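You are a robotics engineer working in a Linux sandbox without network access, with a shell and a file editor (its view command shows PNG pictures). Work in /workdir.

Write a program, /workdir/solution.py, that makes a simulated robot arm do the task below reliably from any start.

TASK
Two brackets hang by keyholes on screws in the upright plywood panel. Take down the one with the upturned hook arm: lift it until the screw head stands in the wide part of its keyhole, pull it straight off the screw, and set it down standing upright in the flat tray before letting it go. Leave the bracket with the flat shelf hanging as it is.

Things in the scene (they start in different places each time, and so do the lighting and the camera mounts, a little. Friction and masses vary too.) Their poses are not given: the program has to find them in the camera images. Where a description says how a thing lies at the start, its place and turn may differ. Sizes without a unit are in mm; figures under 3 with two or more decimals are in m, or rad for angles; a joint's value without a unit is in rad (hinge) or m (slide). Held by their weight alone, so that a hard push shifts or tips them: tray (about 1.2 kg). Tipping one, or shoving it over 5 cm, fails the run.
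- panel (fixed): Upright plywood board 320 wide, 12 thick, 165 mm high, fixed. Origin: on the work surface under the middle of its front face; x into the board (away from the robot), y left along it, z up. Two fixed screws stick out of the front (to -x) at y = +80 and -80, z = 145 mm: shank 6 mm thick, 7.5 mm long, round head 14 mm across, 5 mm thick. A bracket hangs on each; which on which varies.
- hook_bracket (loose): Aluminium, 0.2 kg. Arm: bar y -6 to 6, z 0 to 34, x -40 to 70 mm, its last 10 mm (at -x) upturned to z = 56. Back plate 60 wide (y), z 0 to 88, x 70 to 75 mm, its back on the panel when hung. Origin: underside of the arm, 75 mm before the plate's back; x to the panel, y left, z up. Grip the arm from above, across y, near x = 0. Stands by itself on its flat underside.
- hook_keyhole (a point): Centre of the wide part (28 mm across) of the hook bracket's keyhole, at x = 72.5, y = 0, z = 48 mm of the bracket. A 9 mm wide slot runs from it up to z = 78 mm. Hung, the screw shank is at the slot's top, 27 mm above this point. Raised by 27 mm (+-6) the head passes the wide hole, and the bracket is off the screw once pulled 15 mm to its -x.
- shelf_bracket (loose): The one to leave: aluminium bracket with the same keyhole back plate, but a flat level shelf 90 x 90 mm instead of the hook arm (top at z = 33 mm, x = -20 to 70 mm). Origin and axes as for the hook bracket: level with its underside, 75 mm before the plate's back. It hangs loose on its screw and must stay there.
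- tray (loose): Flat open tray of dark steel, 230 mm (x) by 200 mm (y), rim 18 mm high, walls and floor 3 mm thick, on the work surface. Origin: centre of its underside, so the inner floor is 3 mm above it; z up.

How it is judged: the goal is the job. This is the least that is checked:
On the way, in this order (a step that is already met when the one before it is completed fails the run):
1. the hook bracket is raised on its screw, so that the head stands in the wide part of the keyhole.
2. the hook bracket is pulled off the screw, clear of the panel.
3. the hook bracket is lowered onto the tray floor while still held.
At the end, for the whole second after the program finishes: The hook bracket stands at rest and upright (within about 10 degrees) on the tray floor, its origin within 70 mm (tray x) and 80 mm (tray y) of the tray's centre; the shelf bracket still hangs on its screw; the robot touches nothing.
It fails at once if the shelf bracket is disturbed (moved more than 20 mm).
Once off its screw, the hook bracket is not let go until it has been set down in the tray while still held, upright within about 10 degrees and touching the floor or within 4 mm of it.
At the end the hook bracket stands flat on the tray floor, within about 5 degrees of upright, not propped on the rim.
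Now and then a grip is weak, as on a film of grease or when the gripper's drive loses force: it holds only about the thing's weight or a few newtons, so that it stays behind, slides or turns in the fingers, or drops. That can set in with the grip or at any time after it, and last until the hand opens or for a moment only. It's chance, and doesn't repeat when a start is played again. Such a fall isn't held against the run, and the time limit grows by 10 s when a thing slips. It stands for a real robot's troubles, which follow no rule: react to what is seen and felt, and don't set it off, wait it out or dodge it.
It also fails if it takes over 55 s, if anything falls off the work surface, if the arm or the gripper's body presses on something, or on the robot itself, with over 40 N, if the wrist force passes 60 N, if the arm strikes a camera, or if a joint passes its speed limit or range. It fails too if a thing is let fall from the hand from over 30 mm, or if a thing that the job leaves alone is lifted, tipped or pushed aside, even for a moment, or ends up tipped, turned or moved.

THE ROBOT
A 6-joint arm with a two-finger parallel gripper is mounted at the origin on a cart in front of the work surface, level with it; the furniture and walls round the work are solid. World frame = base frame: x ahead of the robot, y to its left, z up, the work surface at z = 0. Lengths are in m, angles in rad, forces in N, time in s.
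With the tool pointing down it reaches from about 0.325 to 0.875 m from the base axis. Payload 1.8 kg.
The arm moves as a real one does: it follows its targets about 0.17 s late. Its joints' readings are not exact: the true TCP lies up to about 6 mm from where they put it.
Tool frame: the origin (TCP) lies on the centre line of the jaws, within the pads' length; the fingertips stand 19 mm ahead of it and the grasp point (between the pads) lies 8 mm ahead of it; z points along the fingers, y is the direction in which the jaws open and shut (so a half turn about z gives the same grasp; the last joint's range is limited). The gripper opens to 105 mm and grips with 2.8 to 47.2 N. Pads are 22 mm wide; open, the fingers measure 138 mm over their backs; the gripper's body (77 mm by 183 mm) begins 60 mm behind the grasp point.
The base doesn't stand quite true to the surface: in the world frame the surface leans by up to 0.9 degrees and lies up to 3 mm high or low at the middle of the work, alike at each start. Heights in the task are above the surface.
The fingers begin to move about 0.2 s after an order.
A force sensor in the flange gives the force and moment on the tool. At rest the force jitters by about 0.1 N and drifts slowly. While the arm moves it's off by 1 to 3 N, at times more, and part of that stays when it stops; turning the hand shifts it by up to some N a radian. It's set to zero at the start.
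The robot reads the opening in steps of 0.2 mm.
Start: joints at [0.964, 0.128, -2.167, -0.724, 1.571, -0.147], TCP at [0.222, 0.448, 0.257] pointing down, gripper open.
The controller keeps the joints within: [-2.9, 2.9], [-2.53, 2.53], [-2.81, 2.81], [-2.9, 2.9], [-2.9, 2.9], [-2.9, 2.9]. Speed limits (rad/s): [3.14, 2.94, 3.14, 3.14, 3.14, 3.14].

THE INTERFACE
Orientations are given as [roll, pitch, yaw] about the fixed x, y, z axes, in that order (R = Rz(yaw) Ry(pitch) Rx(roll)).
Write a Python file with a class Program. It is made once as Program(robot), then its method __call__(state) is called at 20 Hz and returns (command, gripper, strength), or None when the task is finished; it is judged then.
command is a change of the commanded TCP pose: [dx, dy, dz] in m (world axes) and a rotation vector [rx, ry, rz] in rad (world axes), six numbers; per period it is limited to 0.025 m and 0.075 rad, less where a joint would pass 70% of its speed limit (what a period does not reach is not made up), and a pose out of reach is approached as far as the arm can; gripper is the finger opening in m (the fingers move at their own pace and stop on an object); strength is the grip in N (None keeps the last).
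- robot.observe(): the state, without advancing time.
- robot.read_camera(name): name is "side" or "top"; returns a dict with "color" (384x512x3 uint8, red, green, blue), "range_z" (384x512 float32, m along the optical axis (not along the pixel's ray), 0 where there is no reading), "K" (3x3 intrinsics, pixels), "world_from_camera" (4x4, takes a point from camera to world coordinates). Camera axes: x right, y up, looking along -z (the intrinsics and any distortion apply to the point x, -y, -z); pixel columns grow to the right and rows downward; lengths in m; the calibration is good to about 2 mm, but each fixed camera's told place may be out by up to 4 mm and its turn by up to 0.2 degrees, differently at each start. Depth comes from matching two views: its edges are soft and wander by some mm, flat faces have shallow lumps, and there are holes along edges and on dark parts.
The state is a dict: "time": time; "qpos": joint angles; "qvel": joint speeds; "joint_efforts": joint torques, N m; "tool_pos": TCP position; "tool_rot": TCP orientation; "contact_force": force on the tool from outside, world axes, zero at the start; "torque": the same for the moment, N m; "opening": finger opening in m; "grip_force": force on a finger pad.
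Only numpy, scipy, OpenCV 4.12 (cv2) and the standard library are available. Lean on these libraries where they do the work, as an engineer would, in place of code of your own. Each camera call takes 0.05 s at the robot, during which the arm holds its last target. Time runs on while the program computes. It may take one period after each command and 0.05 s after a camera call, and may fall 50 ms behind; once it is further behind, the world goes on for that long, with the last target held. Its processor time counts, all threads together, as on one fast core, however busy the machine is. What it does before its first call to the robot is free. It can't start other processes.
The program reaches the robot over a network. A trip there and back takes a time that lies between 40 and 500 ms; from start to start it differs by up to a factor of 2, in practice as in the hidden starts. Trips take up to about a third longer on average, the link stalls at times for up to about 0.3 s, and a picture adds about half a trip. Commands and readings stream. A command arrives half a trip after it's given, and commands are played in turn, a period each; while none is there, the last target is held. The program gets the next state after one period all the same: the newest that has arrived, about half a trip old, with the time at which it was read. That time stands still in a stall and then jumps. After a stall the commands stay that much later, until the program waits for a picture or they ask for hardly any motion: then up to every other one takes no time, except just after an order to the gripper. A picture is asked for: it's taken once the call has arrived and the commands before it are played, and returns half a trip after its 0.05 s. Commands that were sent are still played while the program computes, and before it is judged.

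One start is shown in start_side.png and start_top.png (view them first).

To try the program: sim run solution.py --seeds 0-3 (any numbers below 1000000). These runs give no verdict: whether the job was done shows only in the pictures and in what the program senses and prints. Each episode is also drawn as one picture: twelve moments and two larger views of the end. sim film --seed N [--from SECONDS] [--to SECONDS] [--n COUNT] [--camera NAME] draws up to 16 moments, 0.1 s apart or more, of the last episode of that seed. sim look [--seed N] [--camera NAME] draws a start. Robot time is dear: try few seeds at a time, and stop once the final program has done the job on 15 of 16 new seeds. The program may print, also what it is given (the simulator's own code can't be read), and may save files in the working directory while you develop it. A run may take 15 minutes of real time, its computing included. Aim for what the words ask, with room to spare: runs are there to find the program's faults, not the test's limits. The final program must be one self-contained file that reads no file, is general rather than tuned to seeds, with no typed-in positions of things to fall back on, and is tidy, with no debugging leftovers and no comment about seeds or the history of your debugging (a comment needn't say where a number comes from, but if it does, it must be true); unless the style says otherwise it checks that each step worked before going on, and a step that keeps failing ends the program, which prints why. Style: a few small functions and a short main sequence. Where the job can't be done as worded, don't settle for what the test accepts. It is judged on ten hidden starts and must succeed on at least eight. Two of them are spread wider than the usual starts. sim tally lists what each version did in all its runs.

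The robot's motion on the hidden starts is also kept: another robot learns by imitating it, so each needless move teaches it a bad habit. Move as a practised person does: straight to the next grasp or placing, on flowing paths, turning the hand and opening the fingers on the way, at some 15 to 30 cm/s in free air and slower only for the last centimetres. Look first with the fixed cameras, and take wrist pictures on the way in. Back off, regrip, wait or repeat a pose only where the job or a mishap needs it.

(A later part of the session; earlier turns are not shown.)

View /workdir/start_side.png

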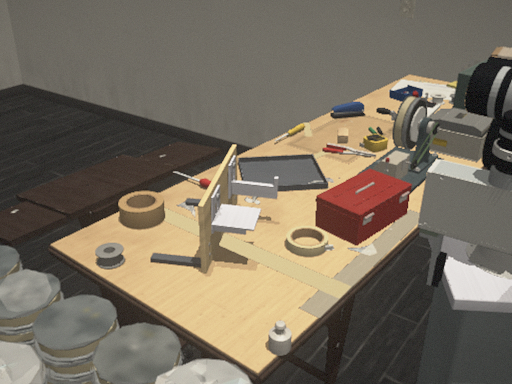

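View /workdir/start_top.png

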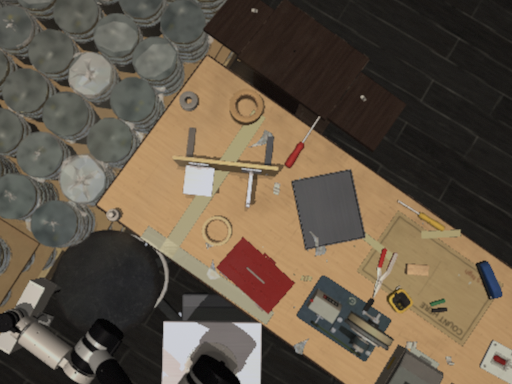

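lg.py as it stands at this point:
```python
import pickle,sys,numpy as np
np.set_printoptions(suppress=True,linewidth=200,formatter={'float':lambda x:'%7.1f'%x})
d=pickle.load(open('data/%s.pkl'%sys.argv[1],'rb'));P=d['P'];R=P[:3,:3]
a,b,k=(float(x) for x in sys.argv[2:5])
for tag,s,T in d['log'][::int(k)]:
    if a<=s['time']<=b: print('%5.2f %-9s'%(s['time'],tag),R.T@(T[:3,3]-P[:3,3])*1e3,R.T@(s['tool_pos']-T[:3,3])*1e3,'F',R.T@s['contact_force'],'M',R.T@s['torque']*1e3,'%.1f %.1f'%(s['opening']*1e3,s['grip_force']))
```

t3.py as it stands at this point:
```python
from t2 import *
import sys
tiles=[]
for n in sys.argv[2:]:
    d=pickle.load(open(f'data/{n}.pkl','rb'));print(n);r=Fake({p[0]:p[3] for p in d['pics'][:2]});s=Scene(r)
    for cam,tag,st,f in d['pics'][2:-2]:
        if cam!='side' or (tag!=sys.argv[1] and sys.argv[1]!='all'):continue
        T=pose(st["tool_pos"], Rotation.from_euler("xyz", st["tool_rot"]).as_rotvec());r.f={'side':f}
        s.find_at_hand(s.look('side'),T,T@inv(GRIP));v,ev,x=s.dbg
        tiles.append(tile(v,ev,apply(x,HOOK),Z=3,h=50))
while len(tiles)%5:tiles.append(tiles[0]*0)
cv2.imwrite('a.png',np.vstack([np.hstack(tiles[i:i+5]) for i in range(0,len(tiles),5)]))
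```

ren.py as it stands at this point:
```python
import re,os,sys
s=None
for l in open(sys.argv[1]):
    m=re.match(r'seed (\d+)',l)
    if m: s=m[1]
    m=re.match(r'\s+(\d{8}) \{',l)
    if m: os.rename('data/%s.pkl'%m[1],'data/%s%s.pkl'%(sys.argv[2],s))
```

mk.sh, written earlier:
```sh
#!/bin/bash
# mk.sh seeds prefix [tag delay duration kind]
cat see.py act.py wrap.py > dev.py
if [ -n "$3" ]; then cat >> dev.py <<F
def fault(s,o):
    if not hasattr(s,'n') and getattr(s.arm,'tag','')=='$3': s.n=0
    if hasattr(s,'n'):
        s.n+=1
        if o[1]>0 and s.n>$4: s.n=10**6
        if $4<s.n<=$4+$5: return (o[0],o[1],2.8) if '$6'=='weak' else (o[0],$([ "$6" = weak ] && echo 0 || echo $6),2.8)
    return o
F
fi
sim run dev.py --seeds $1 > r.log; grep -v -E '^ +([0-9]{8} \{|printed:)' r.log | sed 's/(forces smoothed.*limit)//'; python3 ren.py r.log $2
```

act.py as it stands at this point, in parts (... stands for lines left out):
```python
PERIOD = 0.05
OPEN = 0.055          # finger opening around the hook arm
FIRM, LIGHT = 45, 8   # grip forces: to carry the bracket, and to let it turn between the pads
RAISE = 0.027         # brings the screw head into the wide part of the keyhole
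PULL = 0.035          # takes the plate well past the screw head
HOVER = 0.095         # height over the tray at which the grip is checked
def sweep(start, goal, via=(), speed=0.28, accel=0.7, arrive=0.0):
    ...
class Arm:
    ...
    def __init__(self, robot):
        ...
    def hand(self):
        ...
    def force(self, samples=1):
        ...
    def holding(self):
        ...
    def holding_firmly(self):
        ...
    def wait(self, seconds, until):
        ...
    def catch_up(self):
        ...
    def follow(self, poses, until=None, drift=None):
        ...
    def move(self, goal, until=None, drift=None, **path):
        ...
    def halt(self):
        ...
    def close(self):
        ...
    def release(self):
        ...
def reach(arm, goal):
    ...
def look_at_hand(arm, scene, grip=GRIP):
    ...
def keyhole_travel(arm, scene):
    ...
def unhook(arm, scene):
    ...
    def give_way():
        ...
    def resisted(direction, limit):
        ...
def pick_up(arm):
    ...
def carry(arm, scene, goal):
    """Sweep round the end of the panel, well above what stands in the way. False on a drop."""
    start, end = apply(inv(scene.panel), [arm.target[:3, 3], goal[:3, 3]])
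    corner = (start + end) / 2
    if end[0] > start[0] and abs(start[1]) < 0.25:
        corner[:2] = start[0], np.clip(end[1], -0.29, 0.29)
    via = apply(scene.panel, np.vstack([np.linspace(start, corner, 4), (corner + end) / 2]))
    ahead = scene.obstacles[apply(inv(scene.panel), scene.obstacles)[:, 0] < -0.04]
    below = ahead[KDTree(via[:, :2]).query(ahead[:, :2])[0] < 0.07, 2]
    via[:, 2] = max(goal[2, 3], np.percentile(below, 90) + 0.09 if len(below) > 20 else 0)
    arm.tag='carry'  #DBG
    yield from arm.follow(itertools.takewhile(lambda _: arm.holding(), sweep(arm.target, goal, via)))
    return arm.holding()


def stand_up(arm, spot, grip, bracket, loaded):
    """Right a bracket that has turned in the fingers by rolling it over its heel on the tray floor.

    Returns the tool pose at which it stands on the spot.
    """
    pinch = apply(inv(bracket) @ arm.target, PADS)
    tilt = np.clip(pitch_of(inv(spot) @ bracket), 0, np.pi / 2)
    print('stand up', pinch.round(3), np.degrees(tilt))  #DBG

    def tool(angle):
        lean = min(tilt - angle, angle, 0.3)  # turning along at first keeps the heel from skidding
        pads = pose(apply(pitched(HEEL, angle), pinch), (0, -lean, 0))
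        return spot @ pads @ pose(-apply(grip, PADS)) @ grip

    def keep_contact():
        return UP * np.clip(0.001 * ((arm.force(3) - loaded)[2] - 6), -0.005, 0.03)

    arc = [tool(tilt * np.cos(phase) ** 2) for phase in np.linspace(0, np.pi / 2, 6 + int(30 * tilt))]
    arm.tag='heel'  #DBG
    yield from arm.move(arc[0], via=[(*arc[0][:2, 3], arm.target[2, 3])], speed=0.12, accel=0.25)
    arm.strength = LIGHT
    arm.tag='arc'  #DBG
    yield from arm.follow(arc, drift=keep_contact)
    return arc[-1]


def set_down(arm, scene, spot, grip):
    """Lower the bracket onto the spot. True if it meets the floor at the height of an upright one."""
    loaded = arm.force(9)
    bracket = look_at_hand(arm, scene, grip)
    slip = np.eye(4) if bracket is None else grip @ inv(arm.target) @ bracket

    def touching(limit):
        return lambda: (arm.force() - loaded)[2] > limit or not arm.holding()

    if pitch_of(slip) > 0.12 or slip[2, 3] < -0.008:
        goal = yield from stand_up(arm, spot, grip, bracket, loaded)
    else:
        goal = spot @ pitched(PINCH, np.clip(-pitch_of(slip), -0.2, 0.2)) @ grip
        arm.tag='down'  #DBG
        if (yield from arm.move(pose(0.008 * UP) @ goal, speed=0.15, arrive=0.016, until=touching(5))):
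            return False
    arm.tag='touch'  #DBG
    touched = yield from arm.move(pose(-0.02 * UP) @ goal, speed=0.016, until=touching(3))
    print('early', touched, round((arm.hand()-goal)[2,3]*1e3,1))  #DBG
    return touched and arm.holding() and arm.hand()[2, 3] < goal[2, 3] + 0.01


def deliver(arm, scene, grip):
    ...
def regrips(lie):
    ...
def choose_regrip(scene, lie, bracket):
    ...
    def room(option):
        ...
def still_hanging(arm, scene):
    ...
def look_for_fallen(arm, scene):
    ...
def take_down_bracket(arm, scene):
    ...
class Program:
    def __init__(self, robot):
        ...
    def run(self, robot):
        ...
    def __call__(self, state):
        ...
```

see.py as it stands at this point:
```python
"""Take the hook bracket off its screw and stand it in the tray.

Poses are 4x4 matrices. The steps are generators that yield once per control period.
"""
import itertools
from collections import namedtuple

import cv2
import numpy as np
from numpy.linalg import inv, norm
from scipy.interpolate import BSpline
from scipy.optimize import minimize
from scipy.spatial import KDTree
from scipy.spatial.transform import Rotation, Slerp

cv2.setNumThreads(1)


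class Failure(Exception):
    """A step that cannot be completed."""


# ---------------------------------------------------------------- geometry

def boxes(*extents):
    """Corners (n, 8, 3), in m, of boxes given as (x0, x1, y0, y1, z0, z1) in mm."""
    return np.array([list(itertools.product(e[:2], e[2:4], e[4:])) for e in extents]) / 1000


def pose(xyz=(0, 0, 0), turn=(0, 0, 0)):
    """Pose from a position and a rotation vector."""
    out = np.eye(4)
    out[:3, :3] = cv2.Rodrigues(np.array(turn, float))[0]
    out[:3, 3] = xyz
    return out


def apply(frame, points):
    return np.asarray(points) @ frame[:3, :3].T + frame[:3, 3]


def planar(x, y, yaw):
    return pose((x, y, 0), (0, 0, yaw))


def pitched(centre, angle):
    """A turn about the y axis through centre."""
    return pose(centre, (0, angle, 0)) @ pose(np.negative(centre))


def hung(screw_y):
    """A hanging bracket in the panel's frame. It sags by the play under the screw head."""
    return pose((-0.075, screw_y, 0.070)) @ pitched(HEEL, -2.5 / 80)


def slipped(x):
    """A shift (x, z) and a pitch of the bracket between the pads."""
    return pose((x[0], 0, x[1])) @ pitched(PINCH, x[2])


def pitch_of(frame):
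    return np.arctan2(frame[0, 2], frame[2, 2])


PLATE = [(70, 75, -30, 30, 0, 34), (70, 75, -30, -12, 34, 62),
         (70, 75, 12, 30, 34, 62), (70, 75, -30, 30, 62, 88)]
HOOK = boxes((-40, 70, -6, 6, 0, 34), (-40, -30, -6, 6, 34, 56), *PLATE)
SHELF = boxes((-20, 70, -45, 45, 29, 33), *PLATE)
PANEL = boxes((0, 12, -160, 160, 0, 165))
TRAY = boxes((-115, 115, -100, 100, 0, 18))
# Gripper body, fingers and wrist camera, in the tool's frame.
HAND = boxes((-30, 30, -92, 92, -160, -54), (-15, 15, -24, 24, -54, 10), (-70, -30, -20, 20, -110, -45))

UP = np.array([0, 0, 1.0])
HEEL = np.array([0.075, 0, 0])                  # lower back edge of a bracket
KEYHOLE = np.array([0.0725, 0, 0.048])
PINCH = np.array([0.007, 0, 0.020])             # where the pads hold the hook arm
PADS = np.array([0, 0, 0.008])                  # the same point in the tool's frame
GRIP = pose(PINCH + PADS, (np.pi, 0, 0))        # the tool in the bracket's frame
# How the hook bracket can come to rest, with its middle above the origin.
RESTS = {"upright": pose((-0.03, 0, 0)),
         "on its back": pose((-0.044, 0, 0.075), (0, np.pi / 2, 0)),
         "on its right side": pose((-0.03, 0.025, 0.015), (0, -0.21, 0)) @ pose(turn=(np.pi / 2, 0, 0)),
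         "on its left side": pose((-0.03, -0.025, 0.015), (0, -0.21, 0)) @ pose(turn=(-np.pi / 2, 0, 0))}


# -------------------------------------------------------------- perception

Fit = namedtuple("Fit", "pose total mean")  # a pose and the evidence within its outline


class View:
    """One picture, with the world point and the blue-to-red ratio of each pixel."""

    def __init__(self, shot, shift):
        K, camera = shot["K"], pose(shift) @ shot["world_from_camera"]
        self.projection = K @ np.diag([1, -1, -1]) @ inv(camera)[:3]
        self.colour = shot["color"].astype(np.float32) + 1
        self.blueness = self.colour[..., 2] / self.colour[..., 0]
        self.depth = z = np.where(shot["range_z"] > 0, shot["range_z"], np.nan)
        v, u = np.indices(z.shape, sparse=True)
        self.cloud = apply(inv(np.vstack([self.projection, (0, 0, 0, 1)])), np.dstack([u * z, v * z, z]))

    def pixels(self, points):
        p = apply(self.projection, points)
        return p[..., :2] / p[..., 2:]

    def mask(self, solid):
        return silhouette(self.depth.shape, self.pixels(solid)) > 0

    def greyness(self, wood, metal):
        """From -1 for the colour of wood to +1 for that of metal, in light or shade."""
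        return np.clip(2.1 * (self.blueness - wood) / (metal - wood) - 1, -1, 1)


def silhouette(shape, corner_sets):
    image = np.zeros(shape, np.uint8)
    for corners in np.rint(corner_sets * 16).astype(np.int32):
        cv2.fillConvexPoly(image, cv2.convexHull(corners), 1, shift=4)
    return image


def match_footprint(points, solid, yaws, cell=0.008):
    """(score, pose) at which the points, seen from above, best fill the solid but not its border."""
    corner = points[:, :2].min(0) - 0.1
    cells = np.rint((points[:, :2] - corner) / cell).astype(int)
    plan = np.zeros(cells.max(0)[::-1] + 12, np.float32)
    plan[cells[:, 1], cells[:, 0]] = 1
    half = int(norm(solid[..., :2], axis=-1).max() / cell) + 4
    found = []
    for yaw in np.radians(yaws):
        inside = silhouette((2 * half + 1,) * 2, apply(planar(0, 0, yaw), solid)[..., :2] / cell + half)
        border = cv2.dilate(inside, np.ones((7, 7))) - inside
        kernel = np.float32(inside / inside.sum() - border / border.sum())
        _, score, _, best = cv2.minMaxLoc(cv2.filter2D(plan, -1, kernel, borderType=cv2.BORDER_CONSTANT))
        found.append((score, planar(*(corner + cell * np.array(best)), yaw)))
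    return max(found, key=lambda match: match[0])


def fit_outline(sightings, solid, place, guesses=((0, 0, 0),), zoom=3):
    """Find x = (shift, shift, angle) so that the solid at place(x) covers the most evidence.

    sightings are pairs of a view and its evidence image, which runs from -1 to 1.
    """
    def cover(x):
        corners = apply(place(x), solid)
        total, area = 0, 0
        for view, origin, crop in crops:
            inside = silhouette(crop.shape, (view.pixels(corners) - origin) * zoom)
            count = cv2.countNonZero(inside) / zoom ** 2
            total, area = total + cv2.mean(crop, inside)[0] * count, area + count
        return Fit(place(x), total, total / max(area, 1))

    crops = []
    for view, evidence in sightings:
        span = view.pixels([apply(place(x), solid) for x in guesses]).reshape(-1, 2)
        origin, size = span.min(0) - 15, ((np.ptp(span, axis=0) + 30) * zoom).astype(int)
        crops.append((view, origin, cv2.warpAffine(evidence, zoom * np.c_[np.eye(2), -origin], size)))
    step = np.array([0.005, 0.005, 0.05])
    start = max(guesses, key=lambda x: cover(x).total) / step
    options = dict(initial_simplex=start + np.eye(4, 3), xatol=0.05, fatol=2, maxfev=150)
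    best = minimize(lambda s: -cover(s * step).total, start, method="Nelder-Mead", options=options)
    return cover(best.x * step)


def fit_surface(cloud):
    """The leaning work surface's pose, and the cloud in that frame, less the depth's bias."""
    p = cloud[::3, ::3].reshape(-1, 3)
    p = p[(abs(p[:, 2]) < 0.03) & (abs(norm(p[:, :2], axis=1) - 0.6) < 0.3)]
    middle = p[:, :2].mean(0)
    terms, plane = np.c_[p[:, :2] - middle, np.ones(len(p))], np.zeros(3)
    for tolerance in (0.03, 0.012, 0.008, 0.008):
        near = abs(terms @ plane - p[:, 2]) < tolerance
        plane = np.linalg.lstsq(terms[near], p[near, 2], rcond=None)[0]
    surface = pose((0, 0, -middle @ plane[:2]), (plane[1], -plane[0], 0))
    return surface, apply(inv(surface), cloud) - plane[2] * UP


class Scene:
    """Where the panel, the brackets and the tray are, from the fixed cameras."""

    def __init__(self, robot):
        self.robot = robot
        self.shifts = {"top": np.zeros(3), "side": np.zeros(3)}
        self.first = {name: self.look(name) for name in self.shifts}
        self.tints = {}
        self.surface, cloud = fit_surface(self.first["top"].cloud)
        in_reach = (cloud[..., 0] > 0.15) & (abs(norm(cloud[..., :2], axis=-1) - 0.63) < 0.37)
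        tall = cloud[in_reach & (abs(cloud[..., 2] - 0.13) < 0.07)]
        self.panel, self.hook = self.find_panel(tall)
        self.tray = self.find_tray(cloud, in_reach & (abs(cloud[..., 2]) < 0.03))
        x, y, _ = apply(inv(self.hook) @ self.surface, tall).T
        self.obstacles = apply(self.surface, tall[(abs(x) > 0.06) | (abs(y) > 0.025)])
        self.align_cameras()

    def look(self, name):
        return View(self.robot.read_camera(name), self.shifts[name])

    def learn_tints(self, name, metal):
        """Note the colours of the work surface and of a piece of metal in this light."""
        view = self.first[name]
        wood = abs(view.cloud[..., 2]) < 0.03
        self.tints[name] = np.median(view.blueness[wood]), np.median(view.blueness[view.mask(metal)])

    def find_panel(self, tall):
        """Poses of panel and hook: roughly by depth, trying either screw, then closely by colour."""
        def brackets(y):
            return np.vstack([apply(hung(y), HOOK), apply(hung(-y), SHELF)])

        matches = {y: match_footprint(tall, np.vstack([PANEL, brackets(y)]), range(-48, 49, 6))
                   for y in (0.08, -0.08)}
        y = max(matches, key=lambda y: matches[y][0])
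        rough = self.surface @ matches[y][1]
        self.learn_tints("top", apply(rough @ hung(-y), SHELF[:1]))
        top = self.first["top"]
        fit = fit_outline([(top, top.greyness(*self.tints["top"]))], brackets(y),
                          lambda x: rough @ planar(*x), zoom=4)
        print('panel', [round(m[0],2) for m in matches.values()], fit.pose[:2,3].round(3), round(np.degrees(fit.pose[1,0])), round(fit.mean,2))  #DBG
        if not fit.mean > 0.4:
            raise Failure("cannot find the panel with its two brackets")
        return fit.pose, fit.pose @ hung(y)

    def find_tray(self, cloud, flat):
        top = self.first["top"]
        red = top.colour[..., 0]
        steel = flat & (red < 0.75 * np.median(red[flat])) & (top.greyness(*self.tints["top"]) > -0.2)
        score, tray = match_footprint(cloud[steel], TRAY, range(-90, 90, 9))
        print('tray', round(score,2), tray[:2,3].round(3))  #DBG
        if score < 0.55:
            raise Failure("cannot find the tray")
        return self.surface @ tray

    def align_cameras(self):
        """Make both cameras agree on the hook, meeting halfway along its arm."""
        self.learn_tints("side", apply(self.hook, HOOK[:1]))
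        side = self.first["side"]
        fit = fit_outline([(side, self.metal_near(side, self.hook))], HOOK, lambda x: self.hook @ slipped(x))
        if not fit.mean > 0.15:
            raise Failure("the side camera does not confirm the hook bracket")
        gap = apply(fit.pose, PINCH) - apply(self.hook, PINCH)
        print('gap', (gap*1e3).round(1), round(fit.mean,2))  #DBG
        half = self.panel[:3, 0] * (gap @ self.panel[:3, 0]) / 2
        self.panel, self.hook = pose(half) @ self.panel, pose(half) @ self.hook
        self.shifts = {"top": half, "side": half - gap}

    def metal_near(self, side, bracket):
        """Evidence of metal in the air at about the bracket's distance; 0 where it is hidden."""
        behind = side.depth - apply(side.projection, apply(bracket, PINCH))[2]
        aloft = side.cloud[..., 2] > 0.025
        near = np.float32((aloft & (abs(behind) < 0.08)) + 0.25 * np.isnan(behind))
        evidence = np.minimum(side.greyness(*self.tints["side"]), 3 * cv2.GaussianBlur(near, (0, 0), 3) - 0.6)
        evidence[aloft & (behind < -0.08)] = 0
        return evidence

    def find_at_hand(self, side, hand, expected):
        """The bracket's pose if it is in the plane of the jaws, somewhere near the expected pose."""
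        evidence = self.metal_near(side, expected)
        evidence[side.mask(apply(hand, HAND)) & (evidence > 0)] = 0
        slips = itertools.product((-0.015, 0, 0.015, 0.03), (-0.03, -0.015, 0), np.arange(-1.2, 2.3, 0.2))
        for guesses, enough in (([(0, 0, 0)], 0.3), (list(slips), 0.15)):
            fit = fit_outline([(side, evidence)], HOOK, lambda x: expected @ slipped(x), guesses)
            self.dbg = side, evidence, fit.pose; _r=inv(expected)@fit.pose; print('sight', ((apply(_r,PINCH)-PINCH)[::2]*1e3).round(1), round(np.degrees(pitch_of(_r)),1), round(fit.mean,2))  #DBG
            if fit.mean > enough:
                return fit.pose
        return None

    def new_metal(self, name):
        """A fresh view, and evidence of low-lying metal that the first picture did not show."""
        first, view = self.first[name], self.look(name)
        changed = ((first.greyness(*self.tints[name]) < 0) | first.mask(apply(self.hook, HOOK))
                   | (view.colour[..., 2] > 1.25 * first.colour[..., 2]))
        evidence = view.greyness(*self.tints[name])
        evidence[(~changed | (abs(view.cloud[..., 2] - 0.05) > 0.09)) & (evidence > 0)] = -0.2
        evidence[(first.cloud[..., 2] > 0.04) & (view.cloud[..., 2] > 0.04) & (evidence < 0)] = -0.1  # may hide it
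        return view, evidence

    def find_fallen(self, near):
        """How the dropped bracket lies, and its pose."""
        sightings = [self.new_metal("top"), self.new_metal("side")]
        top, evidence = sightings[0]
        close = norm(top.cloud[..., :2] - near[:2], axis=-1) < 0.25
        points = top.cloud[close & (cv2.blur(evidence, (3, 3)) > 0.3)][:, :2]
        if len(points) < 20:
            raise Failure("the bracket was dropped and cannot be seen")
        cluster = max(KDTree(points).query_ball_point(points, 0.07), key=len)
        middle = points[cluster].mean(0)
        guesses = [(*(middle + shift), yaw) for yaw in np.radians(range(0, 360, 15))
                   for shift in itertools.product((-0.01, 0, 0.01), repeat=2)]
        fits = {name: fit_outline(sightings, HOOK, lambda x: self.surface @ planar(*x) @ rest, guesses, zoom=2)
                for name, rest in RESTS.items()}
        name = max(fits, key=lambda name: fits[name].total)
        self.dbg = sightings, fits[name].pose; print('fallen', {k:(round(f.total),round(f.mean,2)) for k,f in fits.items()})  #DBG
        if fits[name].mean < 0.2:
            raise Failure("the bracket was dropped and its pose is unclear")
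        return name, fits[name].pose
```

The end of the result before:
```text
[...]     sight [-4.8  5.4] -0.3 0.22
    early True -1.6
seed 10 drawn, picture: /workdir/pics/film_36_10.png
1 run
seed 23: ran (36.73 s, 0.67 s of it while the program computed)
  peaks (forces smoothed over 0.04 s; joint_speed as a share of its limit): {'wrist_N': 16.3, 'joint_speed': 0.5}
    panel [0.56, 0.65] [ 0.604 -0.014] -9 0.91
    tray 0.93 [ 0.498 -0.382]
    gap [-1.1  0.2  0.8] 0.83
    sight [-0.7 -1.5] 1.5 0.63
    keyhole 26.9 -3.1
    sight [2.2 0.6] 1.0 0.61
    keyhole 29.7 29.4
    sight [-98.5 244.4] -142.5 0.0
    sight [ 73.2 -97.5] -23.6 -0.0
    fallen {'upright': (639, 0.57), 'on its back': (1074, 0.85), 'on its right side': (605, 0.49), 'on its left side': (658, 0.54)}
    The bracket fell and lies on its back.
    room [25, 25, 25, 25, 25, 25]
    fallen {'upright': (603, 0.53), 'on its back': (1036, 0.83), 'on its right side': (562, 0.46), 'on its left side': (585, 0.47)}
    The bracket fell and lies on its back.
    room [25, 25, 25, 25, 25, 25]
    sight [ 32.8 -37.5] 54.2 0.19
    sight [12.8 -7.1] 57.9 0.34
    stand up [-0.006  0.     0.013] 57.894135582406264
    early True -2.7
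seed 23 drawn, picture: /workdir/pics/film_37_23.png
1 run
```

```bash
cd /workdir; python3 lg.py back23 16 37 4 | cut -c1-170;  sim film --seed 23 --from 18 --to 36 --n 16 --camera side; python3 t3.py carry back23 side10 | grep sight
```

View /workdir/pics/film_37_23.png

View /workdir/a.png

```text
16.17 release   [  -49.1  -226.4   256.7] [    4.7   -76.3     2.6] F [    0.0    -4.9    -0.5] M [    3.8   -26.8    55.8] 55.1 0.0
16.37 release   [  -52.6  -171.3   256.5] [    4.9   -77.5     3.4] F [    0.4    -5.1    -0.6] M [    1.2   -10.4    63.0] 55.1 0.0
16.57 release   [  -56.1  -116.7   256.0] [    5.0   -77.0     3.9] F [   -0.0    -4.7     0.1] M [    5.3   -13.5    71.7] 55.1 0.0
16.77 release   [  -58.9   -72.3   255.6] [    4.5   -66.6     3.9] F [    1.8    -4.2    -0.7] M [   27.5     7.8    67.3] 55.1 0.0
16.97 release   [  -60.9   -41.4   255.2] [    3.4   -48.7     3.8] F [    0.1    -3.0     0.1] M [   27.3    -4.3    48.6] 55.1 0.0
17.17 release   [  -62.0   -24.5   255.1] [    2.1   -29.5     3.5] F [   -0.1    -3.2     0.2] M [   13.5     4.6    63.0] 55.1 0.0
17.89 reach     [  -61.4   -26.7   254.4] [   -0.5     6.8     2.4] F [    0.2    -3.0    -0.0] M [   -5.7   -16.3    59.7] 55.1 0.0
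18.09 reach     [  -57.4   -59.1   251.2] [   -4.6    39.1     4.5] F [    0.2    -1.9     0.2] M [   92.1    -9.6    57.7] 55.1 0.0
18.29 reach     [  -50.7  -112.7   244.7] [  -10.3    69.6     6.1] F [   -0.1    -2.3    -1.3] M [   52.5   -27.5    32.1] 55.1 0.0
18.49 reach     [  -43.9  -167.4   236.2] [  -10.1    76.3    10.0] F [    0.1    -2.2    -0.3] M [   61.9   -57.0    46.3] 55.1 0.0
18.69 reach     [  -37.1  -221.6   224.6] [   -9.8    76.2    13.7] F [   -0.7    -1.2     0.1] M [   77.6  -117.7    50.5] 55.1 0.0
18.89 reach     [  -30.4  -274.4   207.8] [   -9.4    74.8    20.2] F [    0.9    -3.1    -0.2] M [  136.7  -176.7    45.7] 55.1 0.0
19.09 reach     [  -24.3  -322.1   180.2] [  -10.2    70.0    31.5] F [    1.0    -3.2    -1.8] M [  177.3  -201.8    45.3] 55.1 0.0
19.29 reach     [  -20.9  -347.8   141.7] [   -7.2    46.6    46.6] F [    0.0    -3.4    -1.5] M [  199.9  -259.9    85.3] 55.1 0.0
19.49 reach     [  -20.1  -353.2   109.2] [   -4.0    18.5    44.5] F [    0.2    -3.2    -1.6] M [  202.7  -263.4    85.6] 55.1 0.0
19.69 reach     [  -19.9  -353.8    90.1] [   -2.8     6.7    27.6] F [   -0.4    -2.5    -2.7] M [  246.7  -258.8    61.1] 55.1 0.0
19.89 pickup    [  -19.9  -353.8    84.7] [   -1.2     3.5    10.3] F [   -0.1    -2.2    -1.9] M [  263.7  -272.0    72.1] 55.1 0.0
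20.08 pickup    [  -19.9  -353.8    84.7] [   -0.8     1.8     1.3] F [   -0.9    -2.6    -2.5] M [  263.9  -280.1    68.9] 55.1 0.0
20.29 pickup    [  -19.9  -353.8    84.7] [   -0.4     1.0     1.0] F [   -0.6    -2.1    -1.9] M [  244.9  -257.8    72.4] 37.4 0.0
20.49 pickup    [  -19.9  -353.8    89.0] [    0.1     0.5    -2.9] F [   -0.0    -2.7    -3.6] M [  433.1  -364.8    85.6] 11.9 44.9
20.68 pickup    [  -20.1  -353.5   118.4] [    0.5     0.1   -32.5] F [   -0.5    -2.3    -1.1] M [  256.4  -126.4    68.2] 12.1 8.7
20.89 pickup    [  -20.4  -353.1   155.8] [   -0.8     0.5   -55.1] F [   -0.0    -1.6    -2.5] M [  385.4  -218.7    29.6] 12.1 5.3
21.09 carry     [  -20.5  -352.9   174.1] [    1.4    -0.2   -32.1] F [    0.1    -2.0    -1.4] M [  241.4  -252.0    71.4] 4.8 0.0
21.29 release   [  -20.5  -352.9   174.1] [    1.7    -0.2    -3.4] F [   -0.7    -2.3    -1.7] M [  220.5  -262.4    65.7] 0.4 0.0
21.49 release   [  -20.5  -352.9   174.1] [    0.3     0.4    -0.3] F [    0.1    -2.5    -1.7] M [  245.5  -259.8    58.9] 9.4 0.0
21.69 release   [  -20.5  -352.9   175.7] [   -0.1     0.6    -2.3] F [    0.1    -2.7    -2.0] M [  257.0  -265.0    64.0] 46.2 0.0
21.89 release   [  -20.7  -352.3   198.4] [    0.0    -0.0   -23.9] F [    0.3    -3.1    -2.4] M [  251.9  -288.2    48.9] 54.9 0.0
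22.09 release   [  -23.3  -331.0   239.2] [    2.5   -21.1   -51.1] F [    0.1    -3.3    -2.9] M [  287.1  -281.5    65.0] 55.1 0.0
22.29 release   [  -29.4  -278.3   252.0] [    8.8   -70.8   -22.5] F [    0.2    -2.6    -1.6] M [  190.3  -226.3    62.3] 55.1 0.0
22.48 release   [  -35.7  -223.8   255.2] [   11.7   -96.3    -2.5] F [   -0.2    -2.5    -1.8] M [  234.5  -210.9    69.0] 55.1 0.0
22.69 release   [  -41.9  -169.2   256.0] [   11.7   -96.2     4.0] F [   -1.3    -0.4    -1.7] M [  294.9  -192.1    46.4] 55.1 0.0
22.89 release   [  -48.2  -114.6   255.9] [   12.5   -96.0     6.3] F [    0.4    -1.2    -2.7] M [  316.3  -158.0    48.1] 55.1 0.0
23.08 release   [  -53.9   -64.3   255.5] [   13.0   -95.5     6.9] F [   -0.4    -2.5    -1.8] M [  327.2  -123.9    13.0] 55.1 0.0
23.28 release   [  -58.2   -27.2   255.1] [   13.6   -78.8     9.4] F [    0.5    -0.5    -1.3] M [  341.1  -102.0    12.9] 55.1 0.0
23.49 release   [  -60.9    -3.4   254.8] [    7.2   -55.2     5.0] F [   -1.6    -0.3    -2.5] M [  367.8   -56.2   -24.1] 55.1 0.0
23.69 release   [  -62.1     7.3   254.7] [    4.6   -32.6     4.3] F [   -0.8    -0.2    -2.1] M [  349.0   -76.0    -8.8] 55.1 0.0
24.43 reach     [  -59.6   -12.1   253.1] [   -2.2    19.7     2.8] F [   -1.1     0.8    -2.0] M [  356.9   -78.7   -19.5] 55.1 0.0
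24.62 reach     [  -53.8   -57.9   248.6] [   -5.4    58.9     8.2] F [   -1.1     1.5    -1.7] M [  391.1   -92.9    -4.1] 55.1 0.0
24.82 reach     [  -46.8  -112.8   242.0] [   -7.1    75.5    11.0] F [   -1.0     0.7    -3.0] M [  388.1   -88.0   -19.8] 55.1 0.0
25.02 reach     [  -39.9  -167.5   233.5] [   -8.0    79.4    13.1] F [   -0.0    -0.3    -1.1] M [  319.6  -146.1     3.6] 55.1 0.0
25.23 reach     [  -33.0  -221.6   222.1] [  -11.4    76.7    12.2] F [   -0.9    -0.4    -2.3] M [  312.8  -178.0    21.1] 55.1 0.0
25.42 reach     [  -26.2  -274.4   205.7] [  -11.0    77.5    19.3] F [   -1.0    -0.1    -2.4] M [  290.7  -203.0    37.3] 55.1 0.0
25.62 reach     [  -20.0  -322.5   179.0] [   -9.8    70.1    31.4] F [   -0.7    -1.7    -4.2] M [  277.4  -230.8    39.3] 55.1 0.0
25.82 reach     [  -16.4  -349.2   141.5] [   -6.7    48.7    47.9] F [   -1.1    -1.6    -2.7] M [  228.3  -244.4    72.6] 55.1 0.0
26.02 reach     [  -15.5  -355.0   109.1] [   -3.2    17.7    43.7] F [   -0.1    -2.6    -3.4] M [  211.5  -263.0    84.8] 55.1 0.0
26.23 reach     [  -15.3  -355.6    90.1] [   -2.5     6.1    26.8] F [   -0.8    -1.5    -2.3] M [  268.9  -260.8    77.4] 55.1 0.0
26.43 pickup    [  -15.3  -355.7    84.7] [   -1.6     3.2    10.2] F [   -0.8    -2.2    -2.9] M [  286.6  -255.5    65.2] 55.1 0.0
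26.62 pickup    [  -15.3  -355.7    84.7] [   -0.2     1.5     1.8] F [   -0.3    -2.2    -2.0] M [  273.4  -260.2    52.1] 55.1 0.0
26.82 pickup    [  -15.3  -355.7    84.7] [    0.4     0.7     1.6] F [   -0.3    -2.0    -2.0] M [  261.9  -256.5    71.3] 38.8 0.0
27.02 pickup    [  -15.3  -355.6    89.0] [    0.5     0.4    -2.5] F [   -0.6    -1.8    -1.9] M [  280.4  -203.4    42.1] 11.9 44.6
27.23 pickup    [  -15.5  -355.3   118.4] [    0.7     0.1   -31.9] F [   -0.4    -1.9    -2.0] M [  294.9  -208.9    49.1] 11.9 44.6
27.43 pickup    [  -15.8  -354.9   155.8] [   -1.5     0.9   -56.4] F [   -0.5    -2.1    -6.2] M [  518.6  -371.7     9.6] 11.9 44.6
27.62 carry     [  -15.9  -354.8   174.1] [    0.8     0.0   -33.0] F [   -0.9    -2.2    -3.6] M [  415.5  -360.4    64.1] 11.9 44.6
27.82 carry     [  -15.9  -354.8   171.3] [    1.1     0.2    -1.6] F [   -0.1    -2.0    -3.2] M [  385.8  -335.8    65.0] 11.9 44.6
28.02 carry     [  -15.9  -354.9   166.1] [   -0.0     0.5     5.9] F [    0.4    -2.5    -4.6] M [  439.6  -339.3    59.9] 11.9 44.6
28.23 carry     [  -15.9  -355.0   158.7] [    0.2     0.3    11.3] F [    0.6    -2.2    -4.0] M [  408.4  -356.0    62.1] 11.9 44.6
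28.43 carry     [  -16.2  -355.2   148.9] [    1.1     0.2    18.1] F [    0.4    -3.8    -3.5] M [  335.3  -325.6    79.2] 11.9 44.6
28.62 carry     [  -17.0  -355.7   137.6] [    1.8     0.5    20.8] F [   -0.4    -4.4    -3.0] M [  274.6  -303.7    74.9] 11.9 44.6
28.82 carry     [  -19.3  -356.8   127.5] [    3.2     1.4    19.7] F [   -1.3    -5.2    -2.9] M [  266.7  -235.7    45.2] 11.9 44.5
29.02 carry     [  -27.5  -360.2   126.1] [   12.6     2.3    13.4] F [   -0.9    -5.9    -2.3] M [  158.4  -234.4    43.1] 11.9 44.6
29.22 carry     [  -35.0  -363.4   126.0] [   13.6     3.2     4.4] F [   -2.1    -6.6    -1.9] M [  119.5  -159.2    36.8] 11.9 44.6
29.43 carry     [  -41.5  -366.1   126.0] [   11.2     2.6     0.5] F [   -2.4    -7.1    -2.1] M [   67.0   -86.1    -2.9] 11.9 44.6
29.62 carry     [  -46.9  -368.3   126.0] [   10.2     1.8     1.1] F [   -2.6    -8.1    -2.5] M [   54.4   -28.9   -32.1] 11.9 44.6
29.82 carry     [  -51.3  -370.1   126.0] [    8.3     1.1     0.8] F [   -3.5    -7.9    -2.5] M [   33.6     0.2   -44.0] 11.9 44.6
30.02 carry     [  -54.5  -371.5   126.0] [    5.6     1.7     0.7] F [   -4.3    -8.5    -2.2] M [   55.8    38.5   -34.2] 11.9 44.6
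30.23 carry     [  -56.8  -372.4   126.0] [    3.9     1.7     1.0] F [   -4.2    -8.1    -2.4] M [   36.6    38.3   -41.8] 11.9 44.6
30.43 carry     [  -57.9  -372.9   126.0] [    2.2     1.2     0.9] F [   -4.0    -8.1    -2.1] M [   47.4    32.2   -55.8] 11.9 44.6
30.82 heel      [  -55.2  -374.6   125.9] [   -2.6     2.1     1.0] F [   -3.9    -8.0    -2.1] M [   52.0    30.5   -57.5] 11.9 44.6
31.02 heel      [  -44.1  -380.8   123.7] [  -13.7     8.3     3.2] F [   -4.2    -7.7    -1.9] M [   70.3    36.9   -43.7] 11.9 44.6
31.23 heel      [  -31.6  -387.8   112.7] [  -16.3     8.2    17.9] F [   -4.6    -7.9    -1.6] M [   46.4    21.8   -28.5] 11.9 44.6
31.43 heel      [  -27.0  -390.4    99.9] [   -9.3     2.6    18.3] F [   -4.4    -8.2    -1.9] M [   32.8   -17.4   -38.3] 11.9 44.6
31.62 heel      [  -26.0  -391.0    90.9] [   -6.0     0.2    11.4] F [   -4.1    -8.5    -2.9] M [    9.8    55.4   -57.2] 11.9 44.6
31.82 heel      [  -25.8  -391.1    86.7] [   -1.4     0.3     6.9] F [   -4.1    -8.0    -1.8] M [   49.6     3.0   -43.6] 11.9 44.6
32.02 arc       [  -26.4  -390.8    85.3] [    0.5     0.3     3.2] F [   -4.3    -8.2    -2.8] M [    4.7    49.8   -53.1] 12.1 8.0
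32.23 arc       [  -31.0  -388.4    82.1] [    6.9    -3.3     6.7] F [   -5.4    -7.1    -3.2] M [   77.6    62.8   -25.9] 12.1 8.0
32.42 arc       [  -39.1  -383.9    76.1] [   15.5    -6.7    13.5] F [   -4.2    -8.0    -2.6] M [   77.3    83.2   -25.4] 12.1 8.0
32.62 arc       [  -48.8  -378.7    66.8] [   20.4    -5.7    18.2] F [   -3.7    -8.6    -1.0] M [  167.7   163.3   -38.7] 12.1 8.0
32.83 arc       [  -57.4  -374.0    55.1] [   19.5    -2.7    18.3] F [   -5.0    -8.2     4.7] M [  136.8    90.1   -27.9] 12.1 8.0
33.02 arc       [  -64.0  -370.4    42.7] [   17.3    -1.6    20.8] F [   -3.2    -8.2     2.1] M [  102.8  -132.2   -23.3] 12.1 8.0
33.23 arc       [  -67.2  -368.7    31.2] [   10.6     0.3    18.7] F [   -4.1    -8.2     0.8] M [  259.5    -0.5    44.3] 12.1 8.0
33.42 arc       [  -68.4  -368.1    22.3] [   -0.3     4.3     4.8] F [   -4.3    -7.2     0.3] M [  114.9   -29.7     5.3] 12.1 8.0
33.62 arc       [  -68.7  -367.9    19.3] [    1.0     0.3     5.1] F [   -4.6    -4.4    15.6] M [  544.4  -251.2    72.1] 12.1 8.0
33.83 release   [  -67.9  -368.6    21.8] [   -0.2    -0.7    -1.3] F [   -1.5    -5.7    15.7] M [  401.8  -604.4    50.2] 12.1 8.0
34.02 release   [  -67.9  -368.6    21.8] [   -1.1    -1.0    -1.7] F [   -1.8    -8.5     8.3] M [ -161.8  -534.9   -39.9] 12.1 8.0
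34.23 release   [  -67.9  -368.6    21.8] [   -2.3    -1.6    -2.4] F [   -6.3   -12.2     9.8] M [ -514.4   299.2   -52.1] 38.8 4.8
34.42 release   [  -68.0  -368.4    35.7] [   -2.1    -1.8   -16.2] F [   -5.1   -12.1     8.5] M [ -530.6   156.9   -64.6] 54.7 4.1
34.62 release   [  -68.2  -368.1    68.0] [   -2.8    -1.3   -43.6] F [   -4.1    -8.0    -1.1] M [   13.8   -18.9   -49.3] 55.1 0.0
34.83 release   [  -68.4  -367.9    90.8] [    1.4    -4.3   -33.6] F [   -4.4    -8.7     0.9] M [    5.4   -29.0   -41.7] 55.1 0.0
35.02 release   [  -68.4  -367.8   101.1] [    1.9    -4.2   -15.2] F [   -4.1    -8.0     0.3] M [    5.5   -31.0   -42.8] 55.1 0.0
picture: /workdir/pics/part_1_23.png
sight [ 32.8 -37.5] 54.2 0.19
sight [12.8 -7.1] 57.9 0.34
sight [-5.3  5.1] -0.8 0.22
sight [-4.8  5.4] -0.3 0.22
```

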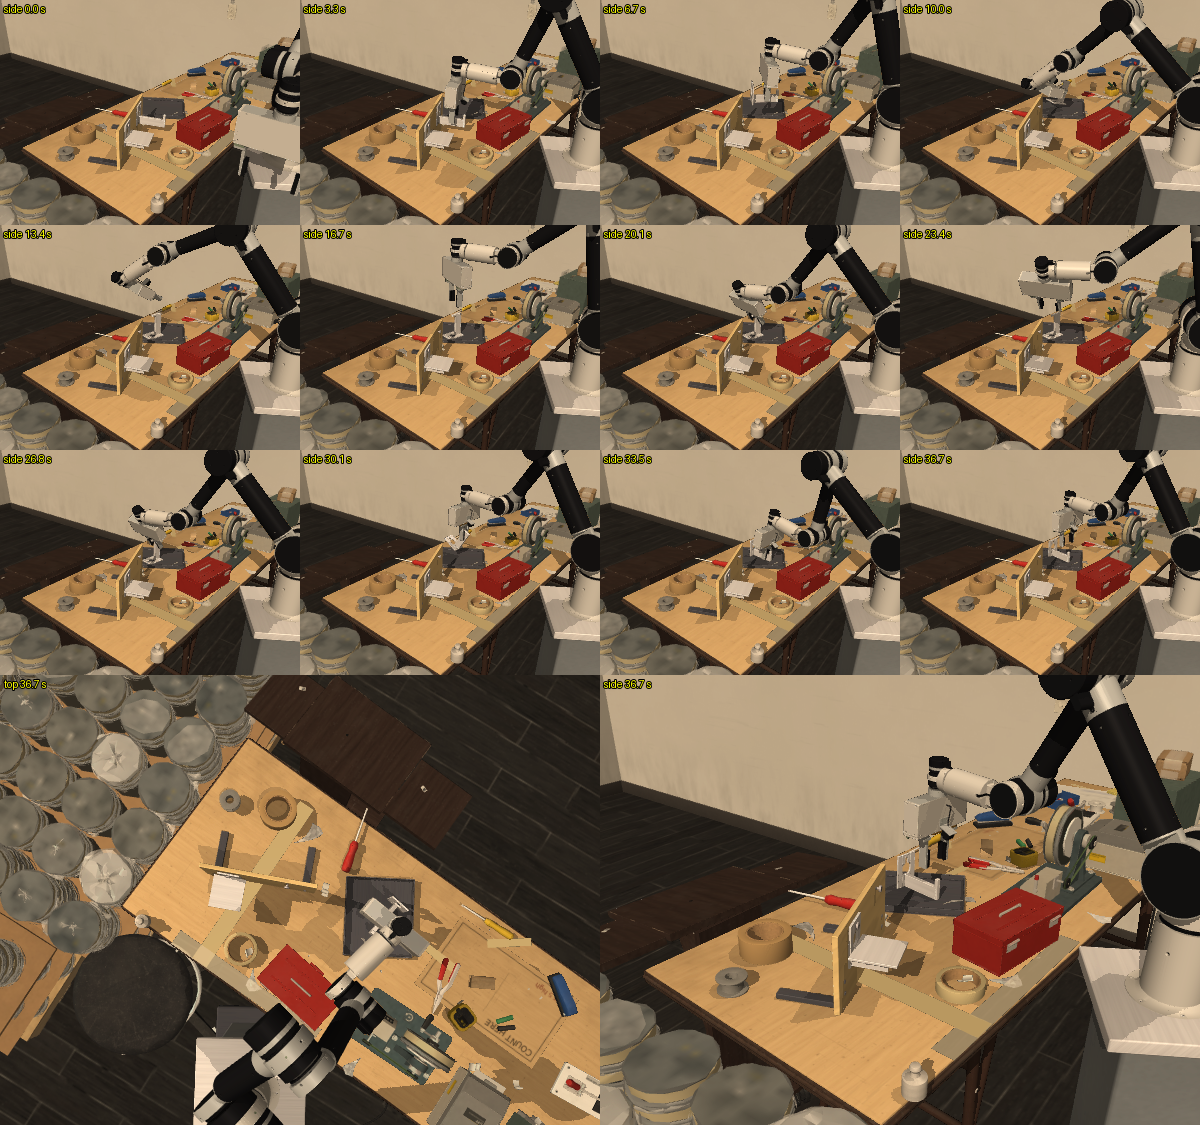

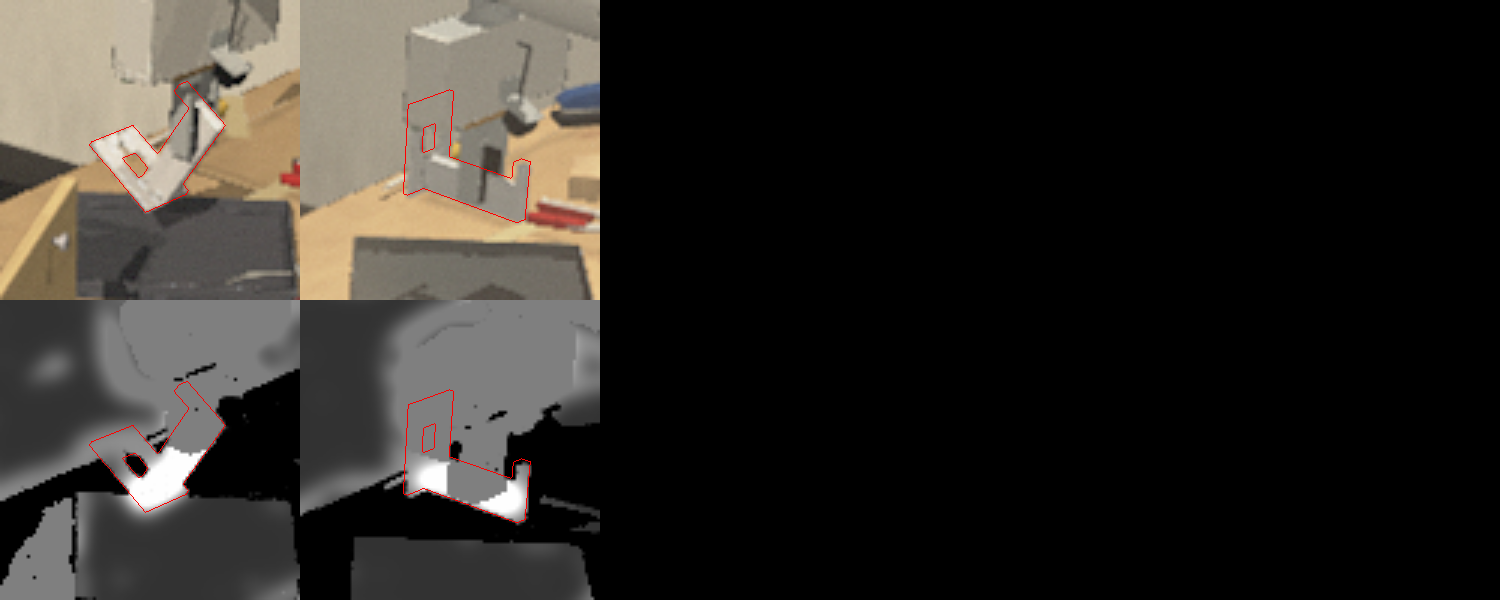

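```bash
cd /workdir; python3 - <<'E'
def rep(s,a,b):
    assert a in s,a
    return s.replace(a,b)
s=open('act.py').read()
s=rep(s,"    tilt = np.clip(pitch_of(inv(spot)","    pinch[2] = max(pinch[2], PINCH[2])  # keeps the fingertips off the floor\n    tilt = np.clip(pitch_of(inv(spot)")
s=rep(s,"until=touching(3)","until=touching(3.5)")
s=rep(s,"        if (yield from arm.move(pose(0.008 * UP) @ goal, speed=0.15,","        speed = 0.03 if bracket is None else 0.15\n        if (yield from arm.move(pose(0.008 * UP) @ goal, speed=speed,")
s=rep(s,"    via[:, 2] = max(goal[2, 3], np.percentile(below, 90) + 0.09 if len(below) > 20 else 0)","    clear = np.percentile(below, 90) + 0.09 if len(below) > 20 else 0\n    via[:, 2] = max(arm.target[2, 3], goal[2, 3], clear)")
open('act.py','w').write(s)
s=open('see.py').read()
a=s.index("        for guesses, enough in");b=s.index("    def new_metal")
s=s[:a]+'''        fit = fit_outline([(side, evidence)], HOOK, lambda x: expected @ slipped(x), list(slips))
        self.dbg = side, evidence, fit.pose; _r=inv(expected)@fit.pose; print('sight', ((apply(_r,PINCH)-PINCH)[::2]*1e3).round(1), round(np.degrees(pitch_of(_r)),1), round(fit.mean,2))  #DBG
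        return fit.pose if fit.mean > 0.12 else None

'''+s[b:]
s=rep(s,"(-0.015, 0, 0.015, 0.03), (-0.03, -0.015, 0), np.arange(-1.2, 2.3, 0.2)","(-0.015, 0, 0.015, 0.03), (-0.03, -0.015, 0), np.arange(-0.25, 2.1, 0.25)")
open('see.py','w').write(s)
E
t(){ (cat see.py act.py wrap.py lay.py; echo "$3") > dev.py; sim run dev.py --seeds $1 > r.log; grep -v -E '^ +([0-9]{8} \{|printed:)' r.log; python3 ren.py r.log $2; }
t 16 side "YAW=0.4;AT=(-.02,0,.115);TURN=(1.5,0,0)"; cp $(grep -o '/workdir/pics/.*png' r.log) a.png; ./mk.sh 19 d carry 16 8 0.014;  cp $(grep -o '/workdir/pics/.*png' r.log) b.png
```

View /workdir/a.png

View /workdir/b.png

```text
seed 16: ran (46.45 s, 1.22 s of it while the program computed)
  peaks (forces smoothed over 0.04 s; joint_speed as a share of its limit): {'wrist_N': 27.44, 'joint_speed': 0.68}
    panel [0.54, 0.67] [0.671 0.029] 6 0.8
    tray 0.93 [ 0.522 -0.412]
    gap [3.4 0.4 2.9] 0.65
    sight [-3.  -0.3] 0.5 0.45
    keyhole 29.0 -0.2
    sight [-0.4  2.1] -0.7 0.42
    keyhole 30.9 32.8
    sight [ 18.6 -98.7] -9.9 -0.01
    fallen {'upright': (186, 0.2), 'on its back': (496, 0.46), 'on its right side': (231, 0.19), 'on its left side': (252, 0.21)}
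    The bracket fell and lies on its back.
    room [25, 25, 25, 25, 25, 25]
    fallen {'upright': (339, 0.33), 'on its back': (645, 0.59), 'on its right side': (371, 0.33), 'on its left side': (405, 0.41)}
    The bracket fell and lies on its back.
    room [25, 25, 25, 25, 25, 25]
    fallen {'upright': (617, 0.62), 'on its back': (686, 0.57), 'on its right side': (682, 0.65), 'on its left side': (653, 0.65)}
    The bracket fell and lies on its back.
    room [0, 0, 0, 0, 25, 25]
    fallen {'upright': (605, 0.62), 'on its back': (692, 0.58), 'on its right side': (682, 0.66), 'on its left side': (713, 0.71)}
    The bracket fell and lies on its left side.
    room [0, 0, 0, 0]
    Stopped: the hand has no room to take the fallen bracket
seed 16 drawn, picture: /workdir/pics/film_38_16.png
1 run
seed 19: ran (21.68 s, 0.7 s of it while the program computed)
  peaks : {'wrist_N': 14.26, 'joint_speed': 0.52}
    panel [0.58, 0.7] [0.578 0.124] -11 0.88
    tray 0.9 [ 0.49  -0.303]
    gap [ 2.2 -0.5  2.6] 0.72
    sight [-1.4 -6.7] 2.4 0.61
    keyhole 20.5 -3.0
    sight [ 3.1 -3.4] 1.3 0.6
    keyhole 28.2 28.1
    sight [ 208.5 -274.9] 94.0 0.0
    fallen {'upright': (517, 0.45), 'on its back': (1247, 0.82), 'on its right side': (550, 0.4), 'on its left side': (366, 0.28)}
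    The bracket fell and lies on its back.
    room [25, 25, 25, 0, 0, 0]
    sight [ 10.9 -10.2] 58.0 0.32
    stand up [-0.007  0.     0.02 ] 58.044869604917956
    early True -3.1
seed 19 drawn, picture: /workdir/pics/film_39_19.png
1 run
```

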